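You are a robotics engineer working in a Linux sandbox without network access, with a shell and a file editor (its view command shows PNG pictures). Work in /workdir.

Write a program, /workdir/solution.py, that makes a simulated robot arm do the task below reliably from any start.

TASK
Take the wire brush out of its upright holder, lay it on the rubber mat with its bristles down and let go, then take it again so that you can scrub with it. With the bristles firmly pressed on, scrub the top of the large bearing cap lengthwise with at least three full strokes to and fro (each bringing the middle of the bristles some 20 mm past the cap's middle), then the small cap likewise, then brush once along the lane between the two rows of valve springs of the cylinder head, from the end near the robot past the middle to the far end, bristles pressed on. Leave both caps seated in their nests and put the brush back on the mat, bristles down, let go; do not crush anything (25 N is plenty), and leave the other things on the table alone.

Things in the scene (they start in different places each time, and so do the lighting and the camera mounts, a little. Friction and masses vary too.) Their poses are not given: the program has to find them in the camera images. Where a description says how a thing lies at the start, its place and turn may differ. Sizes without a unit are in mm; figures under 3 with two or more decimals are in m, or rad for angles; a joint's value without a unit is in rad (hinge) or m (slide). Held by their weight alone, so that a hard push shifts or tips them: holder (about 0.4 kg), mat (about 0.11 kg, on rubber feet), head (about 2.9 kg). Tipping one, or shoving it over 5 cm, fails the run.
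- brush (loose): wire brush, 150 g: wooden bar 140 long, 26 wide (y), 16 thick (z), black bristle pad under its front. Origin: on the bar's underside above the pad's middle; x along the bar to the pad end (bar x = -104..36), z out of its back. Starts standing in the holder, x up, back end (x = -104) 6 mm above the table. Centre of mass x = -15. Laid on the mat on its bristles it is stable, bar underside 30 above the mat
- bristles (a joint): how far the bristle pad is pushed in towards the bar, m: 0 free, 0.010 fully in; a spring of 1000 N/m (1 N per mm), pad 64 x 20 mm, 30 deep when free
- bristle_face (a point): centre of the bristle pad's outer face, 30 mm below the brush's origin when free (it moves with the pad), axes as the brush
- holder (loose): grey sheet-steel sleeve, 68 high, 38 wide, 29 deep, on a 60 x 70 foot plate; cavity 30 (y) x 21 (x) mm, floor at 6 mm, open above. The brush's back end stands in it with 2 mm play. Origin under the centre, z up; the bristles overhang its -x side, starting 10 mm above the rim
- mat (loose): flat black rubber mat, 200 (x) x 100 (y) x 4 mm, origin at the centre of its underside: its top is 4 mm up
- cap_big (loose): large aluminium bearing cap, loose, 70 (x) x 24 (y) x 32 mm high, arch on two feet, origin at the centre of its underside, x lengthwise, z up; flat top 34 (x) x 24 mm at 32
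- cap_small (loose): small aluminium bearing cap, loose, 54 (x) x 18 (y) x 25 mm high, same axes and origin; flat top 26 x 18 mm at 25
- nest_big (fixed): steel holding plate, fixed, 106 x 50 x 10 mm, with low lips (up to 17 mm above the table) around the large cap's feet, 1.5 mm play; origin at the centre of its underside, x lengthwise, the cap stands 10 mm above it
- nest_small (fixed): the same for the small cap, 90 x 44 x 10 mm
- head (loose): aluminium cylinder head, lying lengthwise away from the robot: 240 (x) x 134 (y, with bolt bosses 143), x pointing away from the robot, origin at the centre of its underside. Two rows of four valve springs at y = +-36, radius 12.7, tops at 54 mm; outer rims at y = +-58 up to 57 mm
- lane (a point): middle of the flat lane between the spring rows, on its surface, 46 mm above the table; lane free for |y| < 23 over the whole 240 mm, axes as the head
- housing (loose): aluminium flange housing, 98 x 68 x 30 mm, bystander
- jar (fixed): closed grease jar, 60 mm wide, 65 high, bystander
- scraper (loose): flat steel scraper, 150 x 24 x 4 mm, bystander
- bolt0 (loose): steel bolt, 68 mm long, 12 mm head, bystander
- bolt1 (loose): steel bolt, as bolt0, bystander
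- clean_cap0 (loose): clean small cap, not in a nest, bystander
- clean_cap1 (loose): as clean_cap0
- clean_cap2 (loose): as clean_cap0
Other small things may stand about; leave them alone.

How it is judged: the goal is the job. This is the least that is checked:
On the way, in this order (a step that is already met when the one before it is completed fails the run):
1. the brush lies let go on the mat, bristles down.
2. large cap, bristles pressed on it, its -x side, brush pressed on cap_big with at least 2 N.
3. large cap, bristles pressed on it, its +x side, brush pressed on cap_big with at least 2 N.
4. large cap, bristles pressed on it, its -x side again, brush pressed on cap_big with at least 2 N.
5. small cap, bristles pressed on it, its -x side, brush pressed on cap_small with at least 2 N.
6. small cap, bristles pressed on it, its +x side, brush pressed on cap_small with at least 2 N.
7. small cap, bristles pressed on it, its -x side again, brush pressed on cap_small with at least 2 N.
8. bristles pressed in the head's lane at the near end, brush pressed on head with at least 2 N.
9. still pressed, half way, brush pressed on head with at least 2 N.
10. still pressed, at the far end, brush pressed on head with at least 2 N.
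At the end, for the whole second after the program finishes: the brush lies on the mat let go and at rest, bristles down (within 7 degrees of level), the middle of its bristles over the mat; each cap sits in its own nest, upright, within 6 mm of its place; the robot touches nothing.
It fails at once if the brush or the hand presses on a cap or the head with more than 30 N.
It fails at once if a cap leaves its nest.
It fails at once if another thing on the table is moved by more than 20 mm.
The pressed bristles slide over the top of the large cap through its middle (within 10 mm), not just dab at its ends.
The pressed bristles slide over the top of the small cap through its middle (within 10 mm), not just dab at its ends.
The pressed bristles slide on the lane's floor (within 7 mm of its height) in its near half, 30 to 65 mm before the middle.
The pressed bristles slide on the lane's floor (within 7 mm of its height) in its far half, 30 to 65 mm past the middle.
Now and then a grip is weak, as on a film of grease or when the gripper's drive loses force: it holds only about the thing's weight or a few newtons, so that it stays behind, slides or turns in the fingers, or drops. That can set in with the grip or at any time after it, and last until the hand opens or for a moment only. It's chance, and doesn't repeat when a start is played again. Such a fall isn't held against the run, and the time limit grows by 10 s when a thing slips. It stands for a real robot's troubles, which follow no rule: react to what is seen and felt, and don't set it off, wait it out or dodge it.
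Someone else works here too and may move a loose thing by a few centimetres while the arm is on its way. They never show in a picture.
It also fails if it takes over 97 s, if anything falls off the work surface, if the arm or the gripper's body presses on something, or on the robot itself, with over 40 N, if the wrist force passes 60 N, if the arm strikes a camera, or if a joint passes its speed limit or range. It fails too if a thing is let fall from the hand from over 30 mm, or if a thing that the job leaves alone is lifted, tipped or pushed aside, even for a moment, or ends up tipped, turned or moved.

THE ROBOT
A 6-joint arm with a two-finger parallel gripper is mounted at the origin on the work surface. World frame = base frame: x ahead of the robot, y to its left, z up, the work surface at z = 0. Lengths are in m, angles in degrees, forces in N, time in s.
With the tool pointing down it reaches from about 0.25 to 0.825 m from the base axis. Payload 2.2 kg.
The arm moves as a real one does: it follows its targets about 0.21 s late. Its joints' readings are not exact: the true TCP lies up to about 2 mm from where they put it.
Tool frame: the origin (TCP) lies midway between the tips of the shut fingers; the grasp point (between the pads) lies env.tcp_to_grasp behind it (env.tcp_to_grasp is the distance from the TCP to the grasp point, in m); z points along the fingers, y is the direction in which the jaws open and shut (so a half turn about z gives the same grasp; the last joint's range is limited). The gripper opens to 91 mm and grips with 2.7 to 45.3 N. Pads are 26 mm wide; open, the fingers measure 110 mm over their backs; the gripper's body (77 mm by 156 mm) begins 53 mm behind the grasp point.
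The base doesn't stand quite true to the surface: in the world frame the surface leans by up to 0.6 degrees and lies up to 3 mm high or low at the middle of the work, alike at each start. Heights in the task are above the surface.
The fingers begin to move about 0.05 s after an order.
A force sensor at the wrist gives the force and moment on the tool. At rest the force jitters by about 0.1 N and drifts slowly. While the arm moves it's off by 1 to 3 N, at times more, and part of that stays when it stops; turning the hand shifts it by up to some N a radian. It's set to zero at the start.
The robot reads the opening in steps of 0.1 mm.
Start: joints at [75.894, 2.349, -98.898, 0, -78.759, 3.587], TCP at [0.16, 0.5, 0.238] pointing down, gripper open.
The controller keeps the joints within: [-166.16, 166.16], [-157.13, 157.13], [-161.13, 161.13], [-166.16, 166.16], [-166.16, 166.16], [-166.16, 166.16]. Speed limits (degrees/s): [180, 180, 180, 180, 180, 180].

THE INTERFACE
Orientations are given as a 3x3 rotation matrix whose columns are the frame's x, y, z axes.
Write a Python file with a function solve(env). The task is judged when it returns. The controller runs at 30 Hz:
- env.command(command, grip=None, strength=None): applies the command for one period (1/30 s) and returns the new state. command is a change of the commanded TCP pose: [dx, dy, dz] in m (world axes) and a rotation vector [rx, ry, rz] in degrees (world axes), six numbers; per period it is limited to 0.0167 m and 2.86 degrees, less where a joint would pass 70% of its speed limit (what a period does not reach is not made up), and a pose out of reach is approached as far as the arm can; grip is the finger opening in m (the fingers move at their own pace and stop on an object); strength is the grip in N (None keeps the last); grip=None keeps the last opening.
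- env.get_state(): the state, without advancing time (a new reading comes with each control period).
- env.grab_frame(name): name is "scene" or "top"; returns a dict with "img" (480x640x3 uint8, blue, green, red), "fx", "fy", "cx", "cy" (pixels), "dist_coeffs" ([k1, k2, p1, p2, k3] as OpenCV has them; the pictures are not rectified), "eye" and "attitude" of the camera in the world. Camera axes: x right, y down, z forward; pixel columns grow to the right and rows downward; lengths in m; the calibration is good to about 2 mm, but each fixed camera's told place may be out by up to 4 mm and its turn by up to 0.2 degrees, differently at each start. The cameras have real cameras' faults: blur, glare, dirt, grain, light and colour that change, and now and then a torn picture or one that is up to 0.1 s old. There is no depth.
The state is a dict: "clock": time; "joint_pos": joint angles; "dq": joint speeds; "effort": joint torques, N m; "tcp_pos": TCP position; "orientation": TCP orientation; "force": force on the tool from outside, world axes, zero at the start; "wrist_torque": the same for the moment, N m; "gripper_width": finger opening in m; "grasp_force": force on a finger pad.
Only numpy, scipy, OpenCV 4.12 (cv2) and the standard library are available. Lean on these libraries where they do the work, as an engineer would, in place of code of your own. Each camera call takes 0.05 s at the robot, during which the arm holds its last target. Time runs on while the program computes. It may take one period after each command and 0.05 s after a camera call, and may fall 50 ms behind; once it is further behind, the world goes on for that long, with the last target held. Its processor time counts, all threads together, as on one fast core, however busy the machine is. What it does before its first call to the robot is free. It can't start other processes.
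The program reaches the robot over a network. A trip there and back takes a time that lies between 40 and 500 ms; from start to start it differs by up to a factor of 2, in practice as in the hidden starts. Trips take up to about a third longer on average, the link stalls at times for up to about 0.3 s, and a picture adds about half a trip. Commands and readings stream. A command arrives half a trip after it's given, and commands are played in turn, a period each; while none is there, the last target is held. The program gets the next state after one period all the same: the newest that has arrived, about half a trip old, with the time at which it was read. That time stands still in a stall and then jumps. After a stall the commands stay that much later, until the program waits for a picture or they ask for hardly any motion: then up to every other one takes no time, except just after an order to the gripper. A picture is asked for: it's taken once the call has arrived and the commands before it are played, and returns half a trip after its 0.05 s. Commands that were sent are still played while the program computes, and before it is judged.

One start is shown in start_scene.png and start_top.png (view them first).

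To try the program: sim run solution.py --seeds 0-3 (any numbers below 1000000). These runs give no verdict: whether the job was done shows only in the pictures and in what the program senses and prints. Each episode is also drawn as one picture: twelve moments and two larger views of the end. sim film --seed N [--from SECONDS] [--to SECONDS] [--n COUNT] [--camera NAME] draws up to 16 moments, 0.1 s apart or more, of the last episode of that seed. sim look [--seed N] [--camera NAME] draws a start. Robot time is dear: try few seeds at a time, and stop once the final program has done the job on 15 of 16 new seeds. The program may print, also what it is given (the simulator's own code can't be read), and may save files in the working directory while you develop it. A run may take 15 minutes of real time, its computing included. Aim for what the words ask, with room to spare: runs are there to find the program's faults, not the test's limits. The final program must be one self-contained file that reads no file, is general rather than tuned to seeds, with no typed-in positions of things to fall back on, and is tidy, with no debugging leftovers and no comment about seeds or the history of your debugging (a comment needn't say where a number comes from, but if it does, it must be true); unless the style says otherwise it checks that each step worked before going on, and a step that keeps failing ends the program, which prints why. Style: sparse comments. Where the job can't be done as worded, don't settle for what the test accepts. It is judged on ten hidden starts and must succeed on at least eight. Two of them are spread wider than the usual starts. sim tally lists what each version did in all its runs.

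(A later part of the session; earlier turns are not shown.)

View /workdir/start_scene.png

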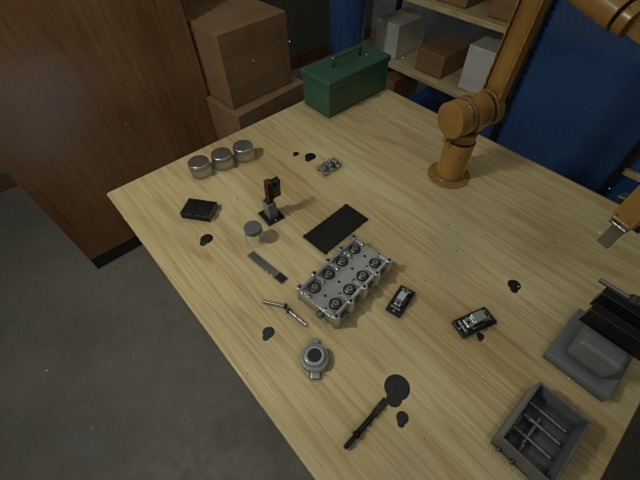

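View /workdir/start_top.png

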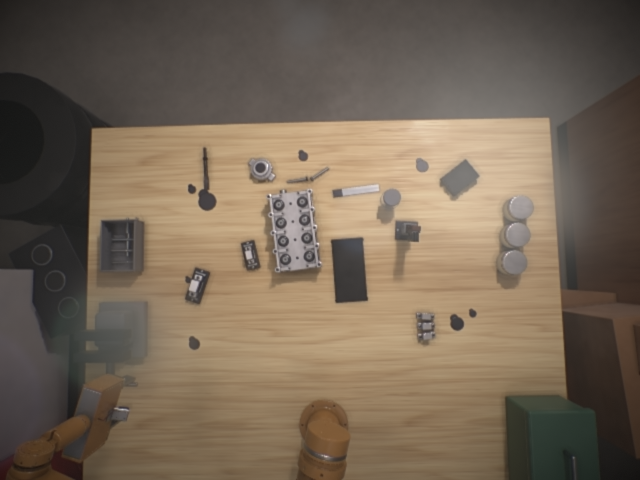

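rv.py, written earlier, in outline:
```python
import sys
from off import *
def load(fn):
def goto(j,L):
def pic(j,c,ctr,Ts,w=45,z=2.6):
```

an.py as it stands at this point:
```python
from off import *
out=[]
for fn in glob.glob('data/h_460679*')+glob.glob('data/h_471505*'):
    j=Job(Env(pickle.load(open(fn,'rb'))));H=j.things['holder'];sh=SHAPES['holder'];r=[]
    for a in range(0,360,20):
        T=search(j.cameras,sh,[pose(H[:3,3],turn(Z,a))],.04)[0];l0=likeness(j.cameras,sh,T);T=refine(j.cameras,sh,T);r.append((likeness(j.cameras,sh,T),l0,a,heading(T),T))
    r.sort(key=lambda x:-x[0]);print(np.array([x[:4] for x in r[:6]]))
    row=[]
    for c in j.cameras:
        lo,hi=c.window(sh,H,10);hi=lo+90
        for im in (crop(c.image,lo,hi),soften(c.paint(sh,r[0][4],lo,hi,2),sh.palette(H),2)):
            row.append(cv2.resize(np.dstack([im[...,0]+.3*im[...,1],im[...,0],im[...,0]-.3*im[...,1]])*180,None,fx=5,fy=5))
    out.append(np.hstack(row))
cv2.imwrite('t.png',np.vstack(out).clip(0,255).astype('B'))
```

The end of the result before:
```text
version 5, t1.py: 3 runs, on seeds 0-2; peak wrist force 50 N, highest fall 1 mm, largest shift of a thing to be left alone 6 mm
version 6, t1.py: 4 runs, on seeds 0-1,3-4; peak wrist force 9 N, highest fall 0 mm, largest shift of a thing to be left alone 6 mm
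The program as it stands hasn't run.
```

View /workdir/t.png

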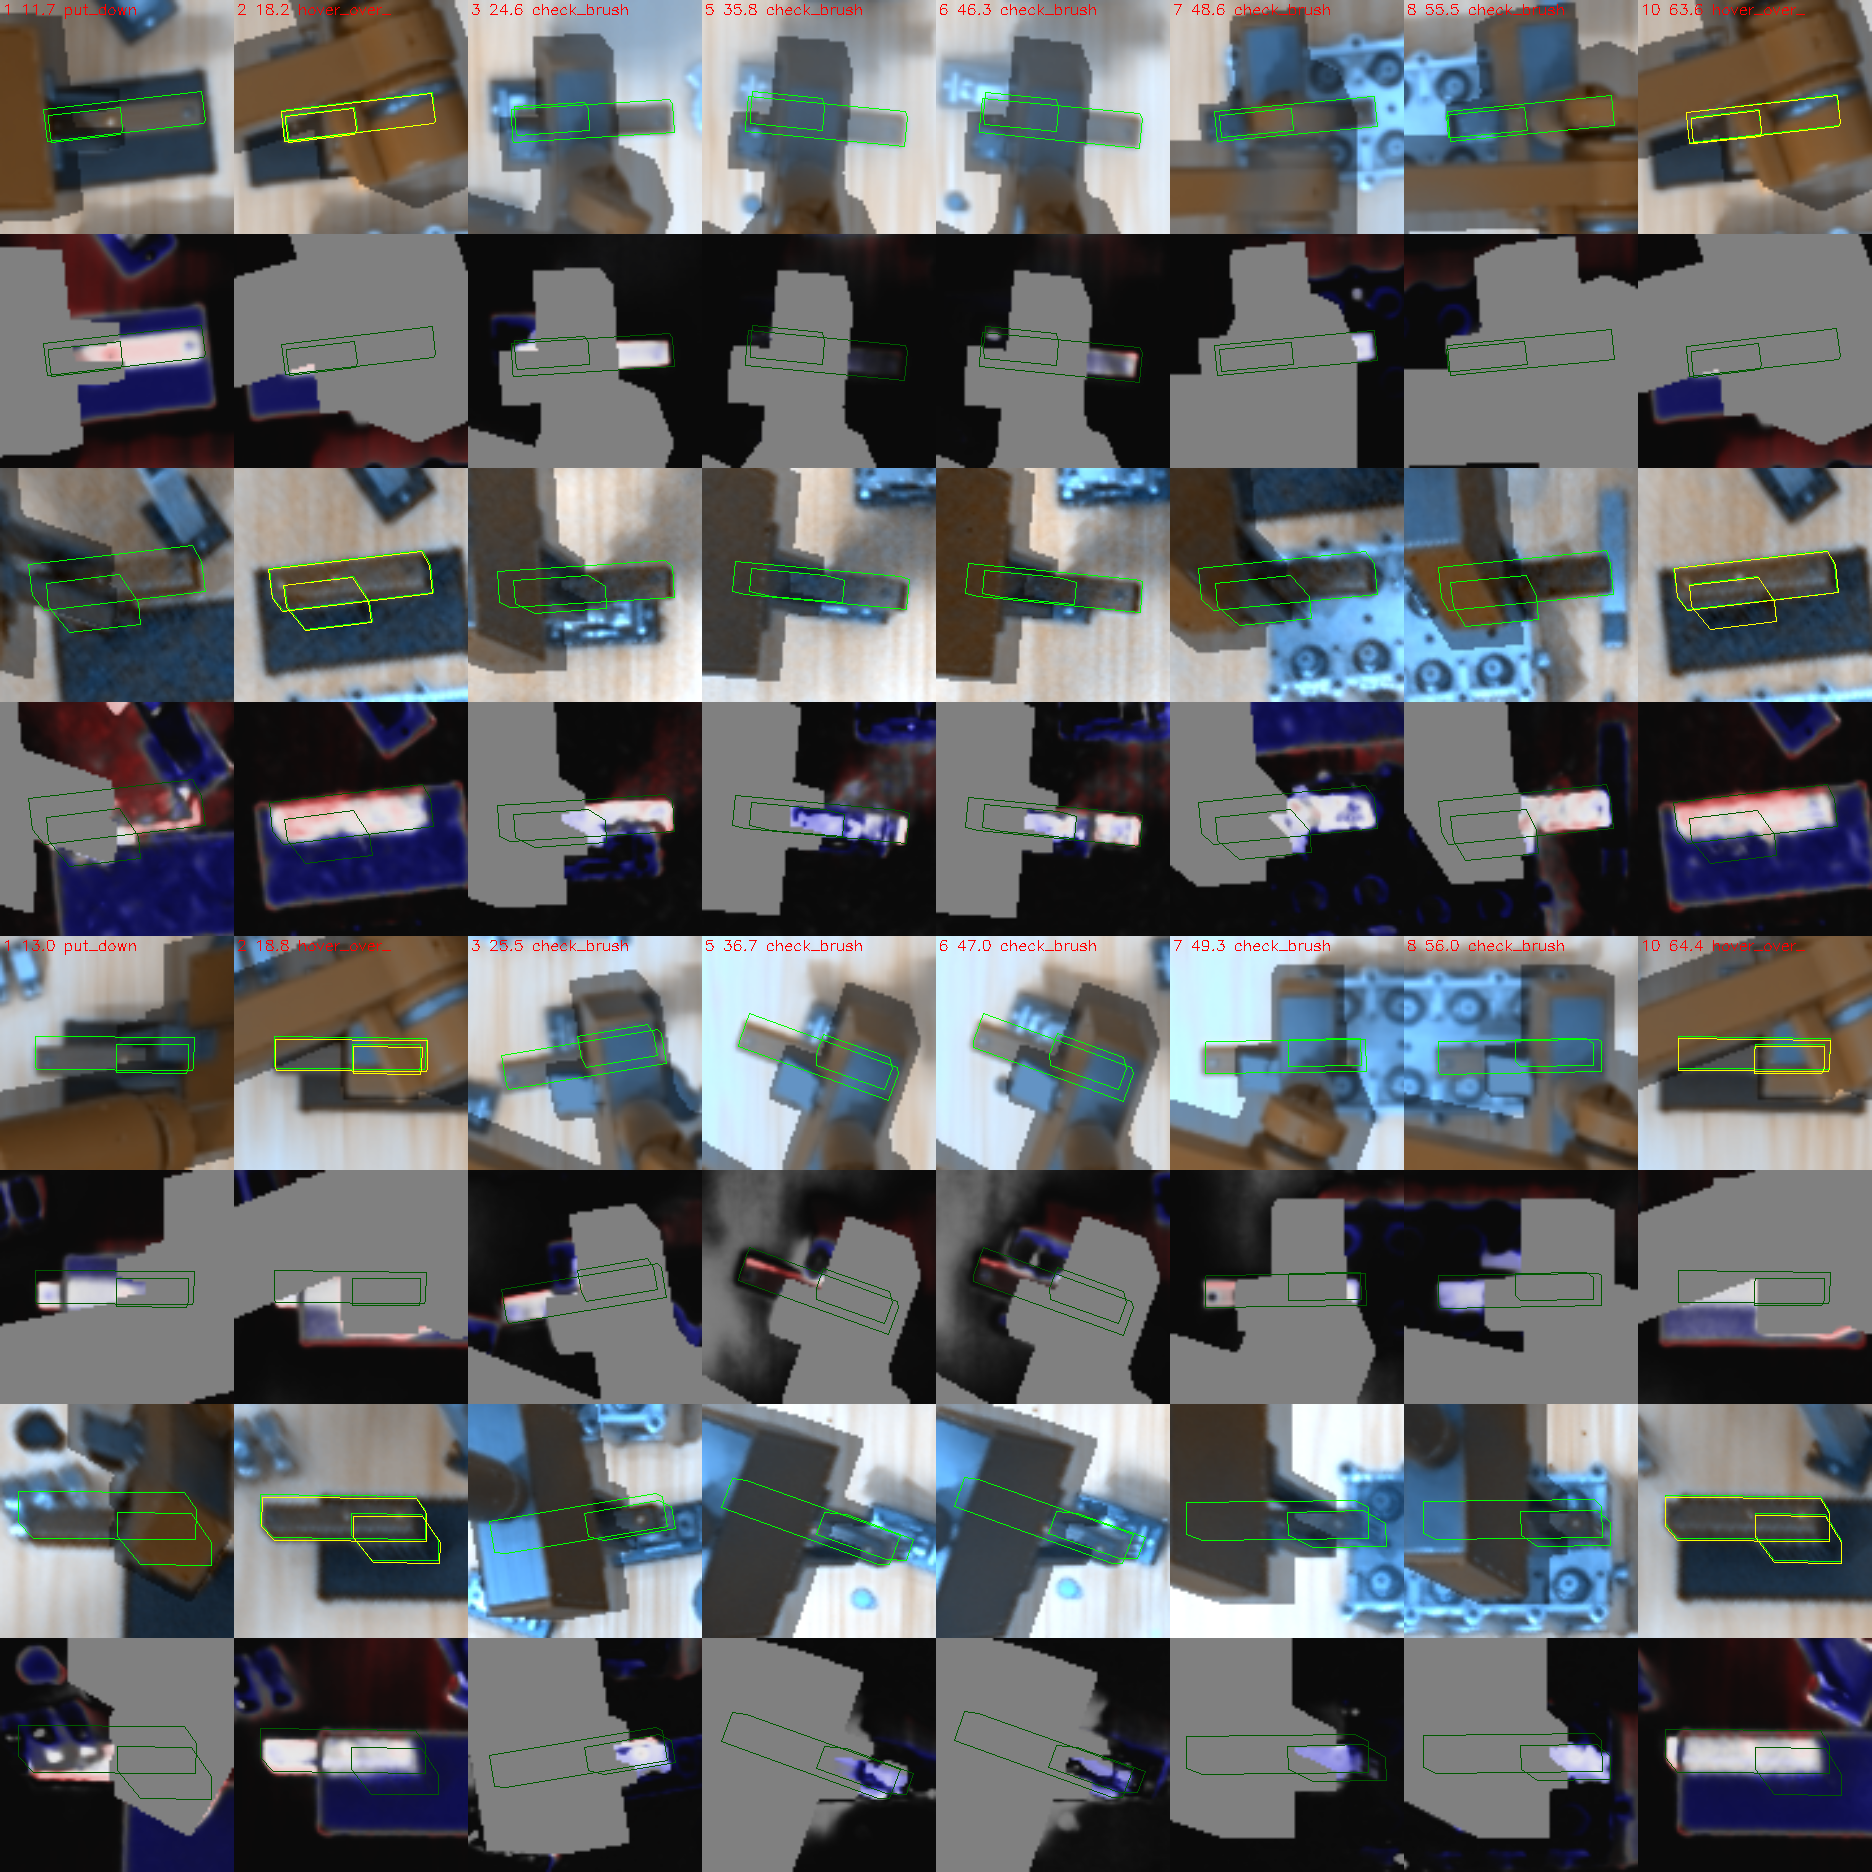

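```bash
cd /workdir; cat > an.py <<'E'
from rv import *
it=[]
for fn in sorted(glob.glob('rec/*.pkl')):
    d,j=load(fn);H=j.things['holder'];goto(j,d['looks'][3])
    E=refine(j.cameras,EMPTY_HOLDER,H);print(fn,'holder',(inv(H)@E)[:2,3]*1e3,'%.1f'%heading(inv(H)@E),'%.2f'%likeness(j.cameras,EMPTY_HOLDER,E))
    L=d['looks'][0];goto(j,L);tool=j.arm.tool()
    log=d['log'][L['n']:L['n']+130];w=np.array([s['gripper_width'] for _,s in log]);k=np.argmax(w<.028)
    print('   close f',np.array([log[i][1]['force']@log[i][1]['orientation'][:,1] for i in range(k-8,k+10)]))
    t=[]
    for c,f in zip(j.cameras,L['frames']):
        uv=c.project(tool[None,:3,3]-.03*tool[None,:3,2])[0].astype(int);lo=uv-35;m=cv2.resize(crop(cv2.remap(f['img'],*c.maps,1),lo,lo+70),None,fx=5,fy=5,interpolation=2)
        for P in finger_boxes(OPENING): cv2.polylines(m,[cv2.convexHull(((c.project(apply(tool,lattice(P)))-lo+.5)*5).astype(np.int32))],True,(0,255,0))
        t.append(m)
    it.append(np.vstack(t))
sheet(it)
E
python3 an.py
```

View /workdir/t.png

```text
rec/441116.pkl holder [-0.59  6.48] -0.1 0.80
   close f [ 0.69  0.68  0.77  0.77  0.36  0.23 -1.85 -0.81  1.55  1.06  0.79  0.85  0.97  0.93  0.94  0.95  0.92  0.95]
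rec/441787.pkl holder [0.62 0.27] -0.5 0.76
   close f [-0.66 -0.6  -0.6  -0.57 -0.59 -0.61 -0.63 -0.59  1.63 -0.85 -0.67 -0.74 -0.69 -0.73 -0.68 -0.7  -0.72 -0.7 ]
rec/450811.pkl holder [-1.1   2.77] 0.8 0.70
   close f [ 0.17  0.05  0.12  0.15  0.05  0.2  -0.18 -0.93 -0.98  0.17  0.21  0.2   0.36  0.23  0.26  0.21  0.37  0.25]
rec/456018.pkl holder [-1.28 -0.24] 1.1 0.79
   close f [ 0.39  0.36  0.41  0.39  0.41  0.45  0.38  0.4   0.45 -0.17 -0.28 -0.05 -0.17 -0.07 -0.2  -0.18 -0.09 -0.42]
rec/464080.pkl holder [0.37 0.55] 0.1 0.77
   close f [ 0.    0.    0.05 -0.09  0.06 -0.06  0.01  0.03 -0.05 -0.16  0.05 -0.01  0.07 -0.08 -0.03 -0.09 -0.07 -0.07]
```

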